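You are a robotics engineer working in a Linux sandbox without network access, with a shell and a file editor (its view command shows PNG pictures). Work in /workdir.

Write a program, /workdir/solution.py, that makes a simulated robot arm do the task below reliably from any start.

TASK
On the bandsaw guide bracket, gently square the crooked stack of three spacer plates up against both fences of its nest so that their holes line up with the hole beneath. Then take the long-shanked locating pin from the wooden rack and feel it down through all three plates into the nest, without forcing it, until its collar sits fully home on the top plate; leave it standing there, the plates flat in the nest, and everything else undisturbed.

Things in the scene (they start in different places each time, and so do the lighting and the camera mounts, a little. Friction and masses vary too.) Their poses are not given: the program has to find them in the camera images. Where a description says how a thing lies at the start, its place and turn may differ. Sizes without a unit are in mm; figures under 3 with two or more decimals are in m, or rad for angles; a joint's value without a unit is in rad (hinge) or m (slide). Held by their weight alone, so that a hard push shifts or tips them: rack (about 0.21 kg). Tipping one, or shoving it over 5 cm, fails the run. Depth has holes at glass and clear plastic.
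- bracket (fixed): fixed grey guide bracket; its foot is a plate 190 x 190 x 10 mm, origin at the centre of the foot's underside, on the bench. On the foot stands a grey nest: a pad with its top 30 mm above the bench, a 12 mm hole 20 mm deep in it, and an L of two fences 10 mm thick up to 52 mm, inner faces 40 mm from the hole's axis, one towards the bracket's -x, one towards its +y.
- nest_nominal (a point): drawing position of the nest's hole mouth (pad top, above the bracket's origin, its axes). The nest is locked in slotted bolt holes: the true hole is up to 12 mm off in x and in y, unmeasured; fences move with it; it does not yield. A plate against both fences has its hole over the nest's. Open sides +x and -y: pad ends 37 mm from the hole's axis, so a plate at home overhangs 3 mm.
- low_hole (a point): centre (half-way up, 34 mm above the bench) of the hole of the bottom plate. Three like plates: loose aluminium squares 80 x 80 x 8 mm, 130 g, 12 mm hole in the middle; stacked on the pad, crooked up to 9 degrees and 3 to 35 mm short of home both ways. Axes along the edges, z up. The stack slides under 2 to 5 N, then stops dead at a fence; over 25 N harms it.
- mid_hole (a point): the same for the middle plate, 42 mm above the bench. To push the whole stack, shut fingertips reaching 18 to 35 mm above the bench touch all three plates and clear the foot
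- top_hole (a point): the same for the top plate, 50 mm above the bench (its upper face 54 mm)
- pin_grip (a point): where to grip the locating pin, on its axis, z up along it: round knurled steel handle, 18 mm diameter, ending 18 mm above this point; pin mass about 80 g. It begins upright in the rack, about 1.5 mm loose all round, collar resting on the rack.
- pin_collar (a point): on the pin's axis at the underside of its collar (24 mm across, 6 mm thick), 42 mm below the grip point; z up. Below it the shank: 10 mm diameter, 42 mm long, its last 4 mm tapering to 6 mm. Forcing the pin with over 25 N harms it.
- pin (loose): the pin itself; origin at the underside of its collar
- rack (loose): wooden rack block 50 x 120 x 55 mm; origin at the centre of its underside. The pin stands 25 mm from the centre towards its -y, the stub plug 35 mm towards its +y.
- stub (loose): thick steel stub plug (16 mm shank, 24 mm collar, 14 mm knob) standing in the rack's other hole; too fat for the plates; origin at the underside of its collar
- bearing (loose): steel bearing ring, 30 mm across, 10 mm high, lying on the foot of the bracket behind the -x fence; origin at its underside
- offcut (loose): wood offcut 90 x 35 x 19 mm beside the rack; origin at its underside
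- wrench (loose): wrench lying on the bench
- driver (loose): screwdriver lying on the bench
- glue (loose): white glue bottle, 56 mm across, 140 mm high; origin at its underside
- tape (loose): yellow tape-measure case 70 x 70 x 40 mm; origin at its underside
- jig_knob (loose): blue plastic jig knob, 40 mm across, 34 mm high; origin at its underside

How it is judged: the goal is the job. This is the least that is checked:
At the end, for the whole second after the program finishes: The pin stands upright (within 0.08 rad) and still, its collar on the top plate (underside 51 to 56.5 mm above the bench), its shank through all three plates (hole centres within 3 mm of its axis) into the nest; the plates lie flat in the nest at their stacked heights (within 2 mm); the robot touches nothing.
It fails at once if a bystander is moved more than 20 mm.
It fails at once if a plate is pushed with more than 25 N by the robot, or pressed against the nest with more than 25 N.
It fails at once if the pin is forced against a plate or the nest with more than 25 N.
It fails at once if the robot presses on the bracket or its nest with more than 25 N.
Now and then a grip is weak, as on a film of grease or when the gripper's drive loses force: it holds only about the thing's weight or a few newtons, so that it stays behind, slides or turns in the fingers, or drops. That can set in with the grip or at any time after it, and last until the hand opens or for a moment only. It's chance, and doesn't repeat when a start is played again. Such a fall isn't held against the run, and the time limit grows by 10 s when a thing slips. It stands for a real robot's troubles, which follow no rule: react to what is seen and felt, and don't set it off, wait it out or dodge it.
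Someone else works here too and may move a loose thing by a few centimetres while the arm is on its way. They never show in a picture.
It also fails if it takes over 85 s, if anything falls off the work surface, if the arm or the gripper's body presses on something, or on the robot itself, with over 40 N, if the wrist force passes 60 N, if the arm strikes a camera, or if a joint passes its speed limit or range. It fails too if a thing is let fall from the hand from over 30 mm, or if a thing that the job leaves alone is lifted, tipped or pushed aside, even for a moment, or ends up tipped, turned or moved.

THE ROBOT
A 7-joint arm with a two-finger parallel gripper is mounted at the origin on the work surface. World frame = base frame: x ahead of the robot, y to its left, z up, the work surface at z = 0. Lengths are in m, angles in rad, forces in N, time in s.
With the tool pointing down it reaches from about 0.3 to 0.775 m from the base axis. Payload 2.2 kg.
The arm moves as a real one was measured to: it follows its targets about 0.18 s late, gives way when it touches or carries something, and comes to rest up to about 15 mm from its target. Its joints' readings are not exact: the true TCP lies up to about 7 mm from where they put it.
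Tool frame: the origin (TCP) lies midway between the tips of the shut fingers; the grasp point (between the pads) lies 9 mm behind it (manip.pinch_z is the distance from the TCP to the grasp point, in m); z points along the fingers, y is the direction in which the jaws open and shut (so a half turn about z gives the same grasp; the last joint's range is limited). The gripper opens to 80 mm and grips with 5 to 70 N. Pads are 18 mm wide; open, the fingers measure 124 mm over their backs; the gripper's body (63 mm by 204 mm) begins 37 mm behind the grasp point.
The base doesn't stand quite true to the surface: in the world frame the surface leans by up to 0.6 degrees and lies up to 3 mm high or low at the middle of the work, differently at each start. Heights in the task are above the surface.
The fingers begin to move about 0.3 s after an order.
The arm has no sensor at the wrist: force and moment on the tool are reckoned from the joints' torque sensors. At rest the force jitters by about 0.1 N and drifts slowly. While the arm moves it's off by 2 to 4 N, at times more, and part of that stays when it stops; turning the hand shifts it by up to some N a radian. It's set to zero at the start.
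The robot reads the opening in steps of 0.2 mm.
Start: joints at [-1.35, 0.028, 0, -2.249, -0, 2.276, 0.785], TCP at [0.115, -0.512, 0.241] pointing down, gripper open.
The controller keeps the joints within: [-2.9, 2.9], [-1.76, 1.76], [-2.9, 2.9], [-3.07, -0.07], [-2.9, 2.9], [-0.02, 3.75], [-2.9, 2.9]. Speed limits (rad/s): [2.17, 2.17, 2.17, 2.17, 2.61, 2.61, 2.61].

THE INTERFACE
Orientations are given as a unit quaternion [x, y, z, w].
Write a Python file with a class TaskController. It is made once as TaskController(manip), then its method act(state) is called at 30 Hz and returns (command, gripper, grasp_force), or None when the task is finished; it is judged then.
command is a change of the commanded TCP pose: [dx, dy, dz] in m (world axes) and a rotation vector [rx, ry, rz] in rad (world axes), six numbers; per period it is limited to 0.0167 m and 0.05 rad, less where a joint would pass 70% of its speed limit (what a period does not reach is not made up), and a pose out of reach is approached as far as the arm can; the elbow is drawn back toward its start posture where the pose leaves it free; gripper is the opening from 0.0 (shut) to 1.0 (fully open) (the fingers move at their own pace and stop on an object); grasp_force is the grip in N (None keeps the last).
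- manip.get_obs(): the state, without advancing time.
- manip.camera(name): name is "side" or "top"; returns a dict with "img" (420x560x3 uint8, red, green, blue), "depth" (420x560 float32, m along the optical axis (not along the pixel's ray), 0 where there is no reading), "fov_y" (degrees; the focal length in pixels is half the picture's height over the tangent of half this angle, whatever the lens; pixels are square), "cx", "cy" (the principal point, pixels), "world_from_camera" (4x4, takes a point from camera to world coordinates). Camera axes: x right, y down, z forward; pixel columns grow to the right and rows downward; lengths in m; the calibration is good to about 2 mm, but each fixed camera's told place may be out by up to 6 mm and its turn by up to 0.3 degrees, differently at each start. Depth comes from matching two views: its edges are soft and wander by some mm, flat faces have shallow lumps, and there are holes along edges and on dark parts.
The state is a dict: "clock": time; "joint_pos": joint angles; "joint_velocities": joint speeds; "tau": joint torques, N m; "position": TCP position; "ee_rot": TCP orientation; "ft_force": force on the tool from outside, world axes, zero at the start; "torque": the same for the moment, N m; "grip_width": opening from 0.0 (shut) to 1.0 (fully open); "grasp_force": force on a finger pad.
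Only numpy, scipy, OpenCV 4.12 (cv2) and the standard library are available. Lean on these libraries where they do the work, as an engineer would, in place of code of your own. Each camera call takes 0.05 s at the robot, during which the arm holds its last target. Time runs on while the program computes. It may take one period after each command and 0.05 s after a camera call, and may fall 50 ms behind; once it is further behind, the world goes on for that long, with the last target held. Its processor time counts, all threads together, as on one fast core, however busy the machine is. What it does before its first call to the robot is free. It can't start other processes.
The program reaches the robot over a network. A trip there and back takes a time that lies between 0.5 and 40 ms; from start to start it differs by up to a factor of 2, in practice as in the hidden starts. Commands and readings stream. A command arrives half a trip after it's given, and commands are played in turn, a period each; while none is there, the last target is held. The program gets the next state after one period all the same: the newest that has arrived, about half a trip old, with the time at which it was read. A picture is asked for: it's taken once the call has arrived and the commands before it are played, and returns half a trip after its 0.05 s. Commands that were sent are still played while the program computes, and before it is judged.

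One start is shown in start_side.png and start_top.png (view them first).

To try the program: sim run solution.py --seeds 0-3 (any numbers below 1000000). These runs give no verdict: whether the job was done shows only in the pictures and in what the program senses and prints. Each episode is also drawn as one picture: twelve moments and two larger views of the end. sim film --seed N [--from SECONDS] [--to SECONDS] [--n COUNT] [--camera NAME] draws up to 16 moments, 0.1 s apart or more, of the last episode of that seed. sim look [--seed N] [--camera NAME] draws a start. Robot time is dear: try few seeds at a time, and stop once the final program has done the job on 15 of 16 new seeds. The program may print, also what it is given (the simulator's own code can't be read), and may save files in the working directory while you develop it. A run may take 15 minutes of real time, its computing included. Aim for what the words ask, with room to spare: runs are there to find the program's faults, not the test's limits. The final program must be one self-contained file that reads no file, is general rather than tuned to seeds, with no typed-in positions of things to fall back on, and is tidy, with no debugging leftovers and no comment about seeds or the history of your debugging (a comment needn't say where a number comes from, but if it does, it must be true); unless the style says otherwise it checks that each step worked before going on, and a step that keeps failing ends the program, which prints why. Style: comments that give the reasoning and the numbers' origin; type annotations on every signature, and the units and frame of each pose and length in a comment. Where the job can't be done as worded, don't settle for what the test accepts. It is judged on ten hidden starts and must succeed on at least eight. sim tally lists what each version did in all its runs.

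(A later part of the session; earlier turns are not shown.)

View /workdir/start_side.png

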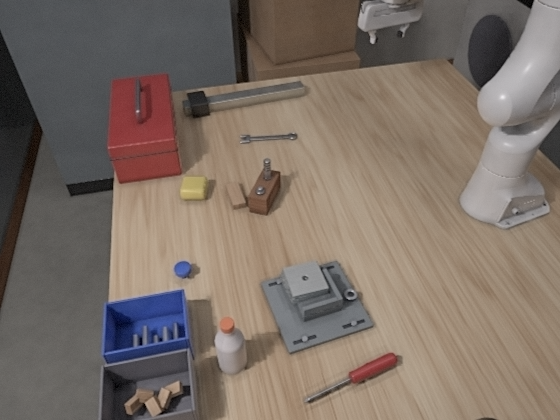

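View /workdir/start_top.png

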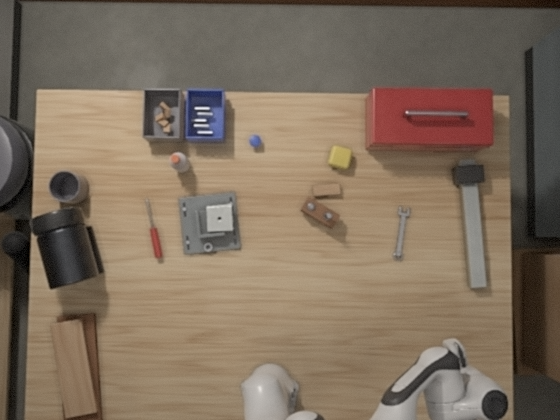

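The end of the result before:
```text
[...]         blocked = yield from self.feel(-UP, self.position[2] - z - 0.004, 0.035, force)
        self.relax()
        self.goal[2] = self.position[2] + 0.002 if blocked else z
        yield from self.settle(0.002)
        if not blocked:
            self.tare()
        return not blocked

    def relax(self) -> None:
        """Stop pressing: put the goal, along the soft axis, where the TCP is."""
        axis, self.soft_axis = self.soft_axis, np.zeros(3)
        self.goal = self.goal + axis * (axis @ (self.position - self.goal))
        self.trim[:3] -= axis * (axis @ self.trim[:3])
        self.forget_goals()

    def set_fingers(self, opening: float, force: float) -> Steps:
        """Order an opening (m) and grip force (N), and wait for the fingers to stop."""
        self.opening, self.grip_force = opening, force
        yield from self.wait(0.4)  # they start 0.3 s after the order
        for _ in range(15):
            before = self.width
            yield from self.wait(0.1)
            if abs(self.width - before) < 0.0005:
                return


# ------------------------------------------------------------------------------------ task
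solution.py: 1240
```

```bash
cd /workdir && ls && cat p4_task.py
```

```bash
cd /workdir && cat p1_head.py p3_arm.py
```

```bash
cd /workdir && cat p2_vision.py
```

```text
P.npy
a1.py
a2.py
crops.py
data
dev.py
devtail.py
dyn.py
exp1.py
exp2.py
exp3.py
exp4.py
exp5.py
full.py
go.sh
kin.py
model.py
out.txt
p1_head.py
p2_vision.py
p3_arm.py
p3_try.py
p4_task.py
pics
pl.py
plot.py
probe.py
solution.py
start_side.png
start_top.png
t1.py
t10.py
t11.py
t2.py
t3.py
t4.py
t5.py
t6.py
t7.py
t8.py
t9.py
tune.py
v2.py
viz.py
# ------------------------------------------------------------------------------------ task

TRAVEL_HEIGHT = 0.185  # m, TCP; clears the bottle, and a held pin clears the stub even if it slid
PUSH_HEIGHT = 0.026  # m, fingertips above the bench: the middle of the 18 to 35 mm that work
PUSH_FORCE = 11.0  # N; above 5 N of sliding plus 3 N of misreading, far below the 25 N limit
TOUCH_FORCE = 8.0  # N; stands out from the reading's wander of up to 4 N
GRIP_FORCE = 50.0  # N; firm, so that the pin does not turn when its tip meets a hole's rim
PIN_OPENING = 0.050  # m; leaves 16 mm on each side of the handle
BODY_MARGIN = 0.012  # m to keep from bystanders; covers what cameras and arm disagree by
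INWARD = np.array([[-1.0, 0.0], [0.0, 1.0]])  # bracket frame: towards the -x and the +y fence
# Where to try the pin, in mm along tool x and along the jaws: two rings of a 4 mm lattice,
# which leaves no gap for a taper that catches 3 mm. Last come spots for a pin that has turned.
SEARCH = ((0, 0), (2, 3.5), (-2, -3.5), (2, -3.5), (-2, 3.5), (4, 0), (-4, 0), (8, 0), (-8, 0),
          (6, 3.5), (-6, -3.5), (6, -3.5), (-6, 3.5), (0, 7), (0, -7), (12, 0), (-12, 0))


class PinLost(Exception):
    """The pin is no longer between the fingers, or is not where it was expected."""


def body_gap(obstacles: Array, position: Array, rotation: Rotation) -> float:
    """Gap (m, negative if they overlap) between points (m, world) and the hand at a TCP pose.

    The gripper's body is taken as a box that runs on up the wrist, 0.25 m in all.
    """
    half = np.append(BODY_HALF, 0.125)
    beyond = np.abs(rotation.inv().apply(obstacles - position) + (BODY_BEHIND_TCP + half[2]) * UP) - half
    return float(np.min(np.linalg.norm(beyond.clip(min=0), axis=1) + beyond.max(axis=1).clip(max=0)))


def wrist_in_reach(position: Array, rotation: Rotation) -> bool:
    """Whether a hand at this TCP pose (m, world), leaning or not, has its wrist well placed."""
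    wrist = position - rotation.apply(Arm.TCP * UP)
    radius = np.linalg.norm(wrist[:2])
    # Joint 6 lies 88 mm from there towards the forearm, so it dips as the fingers point outwards.
    dip = 0.088 * max(rotation.apply(UP)[:2] @ wrist[:2] / radius, 0.0)
    return bool(0.3 < radius < 0.76 and wrist[2] - dip > 0.11)


class TaskController:
    """Runs the job as one routine, a control period at a time."""

    arm: Arm
    first_top: View  # the untouched scene, to compare with if the pin is lost
    bench: Array  # plane of the bench: world z = a x + b y + c, m
    side_shift: Array  # m, xy: takes the side camera's bench frame to the world
    top_shift: Array  # m, xy: the same for the top camera
    rack_shift: Array  # m, xy: to add to side_shift out at the rack
    side_camera: Array  # m, xy, world
    foot: Array  # x, y (m, the top camera's bench frame) and yaw (rad)
    rack: Array  # x, y (m, the side camera's bench frame) and yaw (rad)
    yaw: float  # rad, of the bracket in the world
    inward: Array  # rows: unit vectors (xy, world) towards the -x and the +y fence
    stack: Array  # m, xy, world: centre of the stack before it is pushed
    hole: Array  # m, xy, world: the nest's hole, first as seen and later as felt
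    obstacles: Array  # m, world: points on the things that the hand's body could hit
    collar: Array  # m, tool frame: the underside of the held pin's collar

    def __init__(self, manip: Any) -> None:
        self.manip = manip
        self.routine: Steps | None = None
        self.planes: dict[str, Array] = {}  # each camera's bench plane, from its first look
        self.holding = False

    def act(self, state: dict) -> tuple[Array, float, float] | None:
        """One control period."""
        if self.routine is None:
            self.arm, self.routine = Arm(state), self.job()
        self.arm.sense(state)
        try:
            if self.holding and self.arm.width < 0.013:  # the handle reads 17 to 18 mm
                self.routine.throw(PinLost("the pin slipped out of the fingers"))
            else:
                next(self.routine)
        except StopIteration:
            return None
        return self.arm.command()

    def job(self) -> Steps:
        """The whole task."""
        lookout = self.arm.goal.copy(), self.arm.goal_rot  # the start pose hides nothing
        try:
            self.survey()
            yield from self.square_stack()
            yield from self.place_pin(*lookout)
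            self.say("done: the pin is home")
        except StepFailed as failure:
            self.holding = False  # a held pin stays gripped, but is watched no longer
            self.say(f"giving up: {failure}")
            self.arm.relax()
            yield

    # -- helpers

    def say(self, message: str) -> None:
        """Report progress."""
        print(f"{self.arm.clock:5.1f} s  {message}")

    def look(self, camera: str, frames: int = 2) -> View:
        """Take and average some frames of a camera."""
        view = View([self.manip.camera(camera) for _ in range(frames)], self.planes.get(camera))
        self.planes[camera] = view.plane
        return view

    def over(self, xy: Array, height: float) -> Array:
        """The world points (m) that lie height (m) above the bench at xy (m, world)."""
        return at_height(xy, height) + (at_height(xy, 1.0) @ self.bench)[..., None] * UP

    def from_top(self, points: Array) -> Array:
        """World points (m) for points (m) in the top camera's bench frame."""
        return self.over(points[:, :2] + self.top_shift, 0.0) + points * UP

    def roomy(self, places: Sequence[Array], rotations: Sequence[Rotation]) -> list[Rotation]:
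        """The orientations that leave the body room at all the TCP places (m, world), else the best."""
        gaps = [min(body_gap(self.obstacles, place, rotation) for place in places) for rotation in rotations]
        return [rotation for rotation, gap in zip(rotations, gaps) if gap >= min(BODY_MARGIN, max(gaps) - 0.002)]

    def rise(self, height: float = TRAVEL_HEIGHT, speed: float = 0.25) -> Steps:
        """Go straight up to height (m above the bench) at speed (m/s)."""
        yield from self.arm.move(self.over(self.arm.goal[:2], height), speed=speed)

    # -- looking

    def survey(self) -> None:
        """Find everything while the arm is still out of the pictures."""
        top, side = self.look("top", 3), self.look("side", 3)
        self.first_top, self.side_camera = top, side.origin[:2]
        self.foot = find_foot(top)
        stack, contrast = find_hole(top, self.foot[:2], 0.06)
        if contrast < HOLE_CONTRAST:
            raise StepFailed("the top plate's hole is not in the top picture")
        nest, self.yaw = find_nest(top, self.foot, stack)
        self.inward = INWARD @ turn(self.yaw).T
        stack_side, contrast = find_hole(side, stack, 0.03)
        rack, _ = find_rack(top)
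        if height_near(top, on_rack(rack, -PIN_IN_RACK)) > height_near(top, on_rack(rack, PIN_IN_RACK)):
            rack[2] += np.pi  # the pin is the taller of the two
        self.say(f"DBG heights {height_near(top, on_rack(rack, PIN_IN_RACK))*1e3:.0f} {height_near(top, on_rack(rack, STUB_IN_RACK))*1e3:.0f} {height_near(top, on_rack(rack, -PIN_IN_RACK))*1e3:.0f} {height_near(top, stack)*1e3:.0f} yaw {np.degrees(rack[2])%360:.0f}")
        self.rack, _ = find_rack(side, rack)

        # The two cameras err independently, so their mean is the best guess at the world until
        # the arm has touched something.
        self.bench = (top.plane + side.plane) / 2
        at_rack = (rack[:2] - self.rack[:2]) / 2
        self.side_shift = (stack - stack_side) / 2 if contrast >= HOLE_CONTRAST else at_rack
        self.top_shift, self.rack_shift = -self.side_shift, at_rack - self.side_shift
        self.stack, self.hole = stack + self.top_shift, nest + self.top_shift

        # Depth blurs the thin pin and stub away, so their known sizes stand in for them.
        pin, stub = on_rack(rack, PIN_IN_RACK), on_rack(rack, STUB_IN_RACK)
        post = grid(0.008, 0.008).reshape(-1, 2)
        tall = top.points[(top.points[..., 2] > 0.06) & (top.points[..., 2] < 0.3)]
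        tall = tall[(np.linalg.norm(tall[:, :2] - (stack + nest) / 2, axis=1) > 0.09)
                    & (np.linalg.norm(tall[:, :2] - pin, axis=1) > 0.025)]
        self.obstacles = self.from_top(np.vstack([tall, at_height(stub + post, STUB_TOP),
                                                  at_height(pin + post, RACK_SIZE[2] + HANDLE_TOP)]))
        self.say(f"nest at {self.hole.round(3)}, turned {np.degrees(self.yaw):.0f} deg; "
                 f"stack {(self.inward @ (self.hole - self.stack) * 1000).round()} mm short")

    # -- squaring the stack

    def push_pose(self, fence: int, centre: Array, gap: float) -> tuple[Array, Rotation]:
        """TCP pose (m, world) with the fingers gap (m) off a stack at centre (xy, m, world).

        The shut fingers push with their narrow side: their other faces are not flat over the
        height of all three plates.
        """
        place = centre - self.inward[fence] * (PLATE_HALF + PAD_HALF_WIDTH + gap)
        return self.over(place, PUSH_HEIGHT), pointing_down(self.yaw + fence * np.pi / 2)

    def touch_top(self, fence: int) -> Steps:
        """Set the bench's height by touching the top plate, the hand turned ready for fence.

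        Readings and cameras together were seen to be 10 mm out, too much to push all plates by.
        """
        arm = self.arm
        arm.opening = 0.0
        aside = 0.018 * self.inward.sum(axis=0)  # over the pad, so that the stack cannot tip
        hover = self.over(self.stack + aside, TRAVEL_HEIGHT)
        yield from arm.move(hover, arm.either_way(hover, self.push_pose(fence, self.stack, 0.0)[1]), 0.28)
        yield from arm.wait(0.2)
        seen, contrast = find_hole(self.look("side"), self.stack - self.side_shift, 0.04)
        self.say(f"DBG again {(seen + self.side_shift - self.stack)*1e3} {contrast:.1f}")
        if contrast > 2 * HOLE_CONTRAST and np.linalg.norm(seen + self.side_shift - self.stack) > 0.008:
            self.say("the stack has been moved")
            self.stack = seen + self.side_shift
        top = self.over(self.stack + aside, STACK_TOP)
        yield from arm.move(top + 0.022 * UP)
        yield from arm.settle(0.003)
        arm.tare()
        if not (yield from arm.feel(-UP, 0.038, 0.02, TOUCH_FORCE - 1)):
            raise StepFailed("the fingers did not meet the top plate")
        error = arm.position[2] - top[2]
        self.say(f"DBG height {error*1e3:.1f}")
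        self.bench[2] += error
        self.obstacles[:, 2] += error
        arm.relax()

    def lower_beside(self, fence: int, centre: Array, gap: float) -> Steps:
        """Hop over the stack (centre xy, m, world) and come down gap (m) off the side facing fence."""
        arm, hop = self.arm, STACK_TOP + 0.012
        # Where a bystander is close, share the room between it and the stack. Keep 14 mm even
        # so: the cameras were seen to be 10 mm out, and landing on the overhang would tip it.
        room = body_gap(self.obstacles, *self.push_pose(fence, centre, gap))
        gap = min(gap, max((room + gap) / 2, 0.014))
        for _ in range(3):
            place, rotation = self.push_pose(fence, centre, gap)
            above = self.over(place[:2], hop)
            rotation = arm.either_way(above, rotation)
            ends = self.over(arm.goal[:2], hop), above
            sweep = Slerp([0, 1], Rotation.concatenate([arm.goal_rot, rotation]))(np.linspace(0, 1, 7))
            clear = all(body_gap(self.obstacles, end, turned) > BODY_MARGIN for end in ends for turned in sweep)
            self.say(f"DBG gap {gap*1e3:.0f} room {room*1e3:.0f} clear {clear}")
            height = hop if clear else TRAVEL_HEIGHT
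            yield from self.rise(height)
            yield from arm.wait(0.2)
            yield from arm.move(self.over(place[:2], height), rotation)
            yield from arm.move(above)
            yield from arm.settle(0.003)
            yield from arm.descend(place[2], TOUCH_FORCE)
            if arm.position[2] < place[2] + 0.007:  # still low enough for the bottom plate
                return
            self.say("the fingers landed on something; trying further out")
            gap += 0.008
        raise StepFailed("cannot get the fingers down beside the stack")

    def press(self, fence: int) -> Steps:
        """Push until the stack stops dead; return its centre along the push (m, world)."""
        arm, inward = self.arm, at_height(self.inward[fence], 0.0)
        # The stack is 35 mm short at most, and the fingers start less than 45 mm from it.
        stopped = yield from arm.feel(inward, 0.08, 0.02, PUSH_FORCE)
        # The plates meet the fingers some 16 mm behind the tips, where a lean of the hand counts.
        fingers = arm.position + arm.rotation.apply([0.0, 0.0, -0.016])
        arm.relax()
        yield from arm.move(arm.goal - 0.005 * inward)
        yield from arm.wait(0.3)
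        if not stopped:
            raise StepFailed("the push met no fence")
        return fingers @ inward + PAD_HALF_WIDTH + PLATE_HALF

    def push_home(self, fence: int) -> Steps:
        """Press towards each fence in turn until nothing moves; return the hole as felt (m, world)."""
        centre = self.inward @ self.stack  # m along each push
        for count in range(5):
            # 20 mm allows for the cameras' error and crooked plates; once felt, a side is known.
            yield from self.lower_beside(fence, centre @ self.inward, 0.020 if count < 2 else 0.009)
            stop = yield from self.press(fence)
            moved, centre[fence] = stop - centre[fence], stop
            self.say(f"DBG press {fence} {moved*1e3:.1f}")
            # A stop that repeats after the other fence was pressed means that both are met.
            if count >= 2 and abs(moved) < 0.001:
                return centre @ self.inward
            fence = 1 - fence
        raise StepFailed("the stack does not come to rest against both fences")

    def square_stack(self) -> Steps:
        """Push the stack home, check it by camera, and tie the cameras to the arm there."""
        # Begin where it is further short: the stack overhangs the pad most on that side.
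        first = int(np.argmax(self.inward @ (self.hole - self.stack)))
        yield from self.touch_top(first)
        for _ in range(2):
            felt = yield from self.push_home(first)
            yield from self.rise()
            yield from self.arm.wait(0.3)
            seen, contrast = find_hole(self.look("side"), felt - self.side_shift, 0.022)
< truncated lines 310-420 >
...   # The pushed stack has changed the picture too: leave out where it was and is, with the fences.
        square = grid(0.05, 0.05).reshape(-1, 2) @ self.inward - self.top_shift
        pushed = at_height(np.vstack([self.stack + square, self.hole + square]), STACK_TOP)
        pose, score = find_lying_pin(top, new_metal(top, self.first_top, pushed), (self.hole + self.rack[:2]) / 2)
        self.say(f"DBG lying {pose} {score:.2f}")
        if score < 0.2:  # lying pins scored about 0.4 and over, a scene without one under 0.1
            raise StepFailed("the pin is nowhere to be seen")
        heading, xy = turn(pose[2])[:, 0], pose[:2] + self.top_shift
        along = np.arange(-SHANK_LENGTH + 0.001, HANDLE_TOP, 0.002)
        ground = self.ground(xy + along[:, None] * heading)
        height, slope = resting_line(ground, along)
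        axis = np.append(heading, slope)
        return self.over(xy, height), axis / np.linalg.norm(axis), float(np.interp(GRIP_ABOVE_COLLAR, along, ground))

    def take_fallen(self, top: View) -> Steps:
        """Pick the lying pin up; return the hand's orientation (world) that holds it upright.

        The hand leans towards the handle's end, so that it need not lie flat to stand the pin up.
        """
        arm = self.arm
        collar, axis, ground = self.locate_fallen(top)
        heading = np.arctan2(axis[1], axis[0])
        hinge = at_height(turn(heading)[:, 1], 0.0)  # horizontal, square to the pin
        nearby = self.from_top(top.points[(top.points[..., 2] > ground + 0.018) & (top.points[..., 2] < 0.3)])
        nearby = nearby[(np.abs((nearby - collar) @ hinge) > 0.018) | (np.abs((nearby - collar) @ axis - 0.009) > 0.06)]
        options = []
        # At 35 degrees the body's lower edge is still 12 mm above the grasp point.
        for lean in np.radians([35, 25, 15, 5]):
            rotation = Rotation.from_rotvec(lean * hinge) * pointing_down(heading)
            for along in (GRIP_ABOVE_COLLAR, 0.028):
                tcp = collar + along * axis + rotation.apply([0.0, 0.0, self.manip.pinch_z])
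                tcp[2] = self.over(tcp[:2], ground + PAD_HALF_WIDTH * np.sin(lean))[2]  # a fingertip's corner touches
                if wrist_in_reach(tcp, rotation):
                    options.append((min(body_gap(nearby, tcp, rotation), 0.006), tcp, rotation))
        gap, tcp, rotation = max(options, key=lambda option: option[0], default=(-1.0, None, None))
        self.say(f"DBG options {[round(o[0]*1e3) for o in options]} ground {ground} axis {axis}")
        if gap < -0.003:
            raise StepFailed("the pin lies where the hand has no room or reach to pick it up")

        arm.opening = 0.040
        hover = self.over(tcp[:2], TRAVEL_HEIGHT)
        yield from arm.move(hover, arm.either_way(hover, rotation), 0.28)
        yield from arm.move(tcp + 0.035 * UP)
        yield from arm.settle(0.003)
        # Go down until the fingertips touch: the handle's axis is only 10 mm above the ground.
        yield from arm.descend(tcp[2] - 0.012, TOUCH_FORCE - 1)
        self.say(f"DBG touched {(arm.goal[2] - 0.002 - tcp[2])*1e3:.1f}")
        fingers = self.ground(tcp[:2] + np.outer([0.034, -0.034], hinge[:2]))  # under their backs
        if fingers.max() > ground and arm.goal[2] > tcp[2] + 0.007:
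            # One finger stands on the foot's edge: roll the pin away from it between the jaws.
            away = 0.028 * hinge * (-1 if fingers[0] > fingers[1] else 1)
            collar = collar + away
            yield from arm.move(arm.goal + away, speed=0.03)
            yield from arm.settle(0.003)
            yield from arm.descend(tcp[2] - 0.012, TOUCH_FORCE - 1)
            self.say(f"DBG touched again {(arm.goal[2] - 0.002 - tcp[2])*1e3:.1f}")
        # The touch shows how far the readings are out in height; descend() backs off by 2 mm.
        collar = collar + np.clip(arm.goal[2] - 0.002 - tcp[2], -0.008, 0.008) * UP
        yield from self.grip(collar, 70.0)  # the most there is, for the sideways touches to come
        yield from self.rise(TRAVEL_HEIGHT + 0.035, 0.15)  # higher, as the body swings while turning
        return Rotation.from_rotvec(-np.arccos(axis[2]) * hinge) * arm.goal_rot

    def touch_sides(self) -> Steps:
        """Find the hole anew for the held pin, by touching the stack's open sides with the shank.

        A leaning hand has other errors than the upright one that felt the hole. The touches
        also put back any plate that the falling pin has knocked.
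        """
        arm, height = self.arm, STACK_TOP + SHANK_LENGTH - 0.022  # the tip reaches the bottom plate
        reach = PLATE_HALF + SHANK_RADIUS
        clear = reach + 0.016
        yield from arm.move(self.tcp_for(self.hole - clear * self.inward[0], height + 0.034))
        yield from arm.settle(0.003)
        if not (yield from arm.descend(self.tcp_for(arm.goal[:2], height)[2], TOUCH_FORCE)):
            raise StepFailed("cannot lower the pin beside the stack")
        for fence, inward in enumerate(self.inward):
            stopped = yield from arm.feel(at_height(inward, 0.0), 0.034, 0.018, TOUCH_FORCE - 1)
            shank = (arm.position + arm.rotation.apply(self.collar))[:2]
            arm.relax()
            if not stopped:
                raise StepFailed("the pin's shank does not meet the stack")
            self.say(f"DBG shank {((shank - self.hole) @ inward + reach)*1e3:.1f}")
            self.hole = self.hole + ((shank - self.hole) @ inward + reach) * inward
            yield from arm.move(self.tcp_for(self.hole - clear * inward, height))
            if fence == 0:  # round the free corner
                yield from arm.move(self.tcp_for(self.hole - clear * self.inward.sum(axis=0), height))
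                yield from arm.move(self.tcp_for(self.hole - clear * self.inward[1], height))
                yield from arm.settle(0.003)
                arm.tare()
        yield from arm.move(arm.goal + 0.037 * UP)
        yield from arm.wait(0.2)

    def straighten(self, offset: Array) -> Steps:
        """Turn the hand to stand the pin upright, its shank having been felt offset (xy, m, world).

        Up to 4 mm is put down to the arm's readings. The rest means that the pin is turned
        about the jaws' axis, as when it lay at another slope than reckoned.
        """
        arm = self.arm
        jaws = arm.goal_rot.apply([0.0, 1.0, 0.0])
        across = np.cross(UP, jaws)
        excess = offset @ across[:2] - np.clip(offset @ across[:2], -0.004, 0.004)
        grasp = -self.manip.pinch_z * UP  # m, tool frame
        lever = np.linalg.norm(self.collar - grasp) + SHANK_LENGTH - 0.011  # to the middle of the touch
        turned = Rotation.from_euler("y", np.arctan2(excess, lever))
        self.say(f"DBG straighten {np.degrees(np.arctan2(excess, lever)):.1f}")
        self.collar = grasp + turned.apply(self.collar - grasp)
        self.hole = self.hole + excess * across[:2]
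        yield from arm.move(arm.goal, arm.goal_rot * turned.inv())

    # -- seating the pin

    def tcp_for(self, xy: Array, height: float) -> Array:
        """TCP (m, world) that puts the held pin's collar at xy (m, world), height (m) above the bench."""
        return self.over(xy, height) - self.arm.goal_rot.apply(self.collar)

    def collar_lift(self) -> float:
        """How far (m) the held pin's collar is above the top plate, going by the arm's readings."""
        return float(self.arm.position[2] - self.tcp_for(self.hole, STACK_TOP)[2])

    def carry_to(self, xy: Array, upright: Rotation) -> Steps:
        """Bring the pin over xy (m, world), the hand in the easiest turn of upright that has room."""
        arm = self.arm
        turns = [about_vertical(angle) * upright for angle in np.radians(np.arange(0, 360, 30))]
        places = [self.over(spot, STACK_TOP + GRIP_ABOVE_COLLAR - 0.010) for spot in (xy, self.hole)]
        turns = [option for option in turns if wrist_in_reach(places[0], option)]
        if not turns:
            raise StepFailed("the pin cannot be held upright over the hole in this grip")
        target = at_height(xy, arm.goal[2])
        yield from arm.move(target, arm.easiest(target, self.roomy(places, turns)), 0.2)

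    def feel_in(self, spot: Array, start: float) -> Steps:
        """Lower the pin at spot (xy, m, world) from collar_lift() start (m); return where it stops."""
        arm = self.arm
        yield from arm.move(self.tcp_for(spot, STACK_TOP + start))
        yield from arm.settle(0.0012, 1.0)
        arm.tare()
        entered = self.tcp_for(spot, STACK_TOP + SHANK_LENGTH - 0.002)[2]
        # 15 mm past home allows for an error in the grip's height, and ends it if the fingers slide.
        yield from arm.feel(-UP, self.collar_lift() + 0.015, 0.018, TOUCH_FORCE, comply_below=entered)
        lift = self.collar_lift()
        self.say(f"DBG in True lift {lift*1e3:.1f} off {arm.goal_rot.inv().apply(arm.position-self.tcp_for(self.hole, STACK_TOP))[:2]*1e3} F {arm.force} pad {arm.pad_force:.0f}")
        arm.relax()
        return lift

    def is_caught(self) -> Steps:
        """Whether the held pin is in the hole: it then resists a nudge towards the fences."""
        arm = self.arm
        jaws = arm.goal_rot.apply([0.0, 1.0, 0.0])  # this way even a weak grip cannot turn the pin
        jaws *= np.copysign(1.0, jaws[:2] @ self.inward.sum(axis=0))
        back = arm.goal.copy()
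        caught = yield from arm.feel(jaws, 0.007, 0.014, TOUCH_FORCE)
        arm.relax()
        self.say(f"DBG caught {caught} {(arm.position-back)*1e3}")
        yield from arm.move(back)
        yield from arm.wait(0.3)
        return caught

    def insert(self, start: float) -> Steps:
        """Feel the pin in from collar_lift() start (m) and let go; return whether it was felt to seat."""
        arm = self.arm
        jaws = arm.goal_rot.apply([0.0, 1.0, 0.0])[:2]
        for across, along in SEARCH:
            spot = self.hole + (across * turn(np.pi / 2) @ jaws + along * jaws) / 1000
            lift = yield from self.feel_in(spot, start)
            seated = abs(lift) < 0.005  # the readings' error in height differs from rack to nest
            # A stop 13 mm or more below the plate's face is a pin that slid in the fingers and is
            # home, one that binds in the hole, or one on the plate pushed up through a weak grip.
            deep = lift < SHANK_LENGTH - 0.013
            if seated or (deep and (yield from self.is_caught())):
                self.holding = False
                yield from arm.set_fingers(PIN_OPENING, arm.grip_force)
                return seated
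            self.say(f"the pin is held up {lift * 1000:.0f} mm high; trying beside it")
            start = (lift if deep else max(lift, SHANK_LENGTH)) + 0.005
            yield from arm.move(at_height(arm.goal[:2], self.tcp_for(spot, STACK_TOP + start)[2]), speed=0.04)
            yield from arm.wait(0.3)
        raise StepFailed("the pin does not enter the hole")

    def whereabouts(self, top: View) -> str:
        """Where a lost pin is, from an unobstructed top view."""
        if height_near(top, self.hole - self.top_shift) > TALL:
            return "in the stack"
        rack, _ = find_rack(top, self.rack)
        return "in the rack" if height_near(top, on_rack(rack, PIN_IN_RACK)) > TALL else "lying"

    def hover_behind_hole(self) -> Steps:
        """Hold the hand upright, high and drawn back from the camera, where it cannot pass for the pin."""
        arm = self.arm
        sight = self.side_camera - self.hole
        place = self.over(self.hole - 0.05 * sight / np.linalg.norm(sight), TRAVEL_HEIGHT + 0.05)
        jaws = arm.goal_rot.apply([0.0, 1.0, 0.0])
        turns = [pointing_down(np.arctan2(jaws[1], jaws[0]) + k * np.pi / 4) for k in range(8)]
        yield from arm.move(place, arm.easiest(place, self.roomy([self.over(self.hole, STACK_TOP + HANDLE_TOP)], turns)))
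        yield from arm.wait(0.3)

    def press_pin_home(self) -> Steps:
        """Press on the standing pin with the shut fingers, and check that its top is at home height."""
        arm = self.arm
        arm.opening = 0.0
        home = self.over(self.hole, STACK_TOP + HANDLE_TOP)
        yield from arm.move(home + SHANK_LENGTH * UP)
        yield from arm.settle(0.002)
        arm.tare()
        stopped = yield from arm.feel(-UP, SHANK_LENGTH + 0.010, 0.025, TOUCH_FORCE)
        lift = arm.position[2] - home[2]
        self.say(f"DBG pin top {lift*1e3:.1f}")
        arm.relax()
        yield from self.rise()
        if not stopped:
            raise PinLost("the pin's top is not over the hole")
        if lift > 0.005:
            raise StepFailed(f"the pin sticks {lift * 1000:.0f} mm short of home and is not to be forced")

    def place_pin(self, lookout: Array, lookout_rot: Rotation) -> Steps:
        """Get the pin home. If it is lost, look for it from the given pose (m, world) and go on."""
        arm, felt_hole = self.arm, self.hole
        where, top = "in the rack", self.first_top
        for _ in range(4):
            try:
                seated = False
                if where == "in the rack":
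                    yield from self.take_from_rack()
                    yield from self.carry_to(self.hole, arm.goal_rot)
                    # Line up 30 mm above the plate: the pin can slide 27 mm in the fingers unnoticed.
                    seated = yield from self.insert(SHANK_LENGTH + 0.030)
                elif where == "lying":
                    upright = yield from self.take_fallen(top)
                    yield from self.carry_to(self.hole - 0.06 * self.inward[0], upright)
                    yield from self.touch_sides()
                    yield from self.straighten(felt_hole - self.hole)
                    seated = yield from self.insert(SHANK_LENGTH + 0.014)
                self.hole = felt_hole  # what the shank felt held only for that grip
                yield from self.rise(max(TRAVEL_HEIGHT, arm.goal[2]))
                yield from self.hover_behind_hole()
                if standing_top(self.look("side"), self.hole - self.side_shift, STACK_TOP) < STANDING:
                    raise PinLost("the pin does not stand in the stack")
                if not seated:
                    yield from self.press_pin_home()
                return
            except PinLost as loss:
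                self.say(str(loss))
                self.holding, self.hole, arm.opening = False, felt_hole, PIN_OPENING
                arm.relax()
                yield from arm.wait(0.6)  # the fingers open before the hand leaves
                yield from self.rise(max(TRAVEL_HEIGHT, arm.goal[2]))
                yield from arm.move(lookout, arm.either_way(lookout, lookout_rot), 0.3)
                top = self.look("top", 3)
                where = self.whereabouts(top)
                self.say(f"the pin is {where}")
        raise StepFailed("the pin keeps getting away")
```

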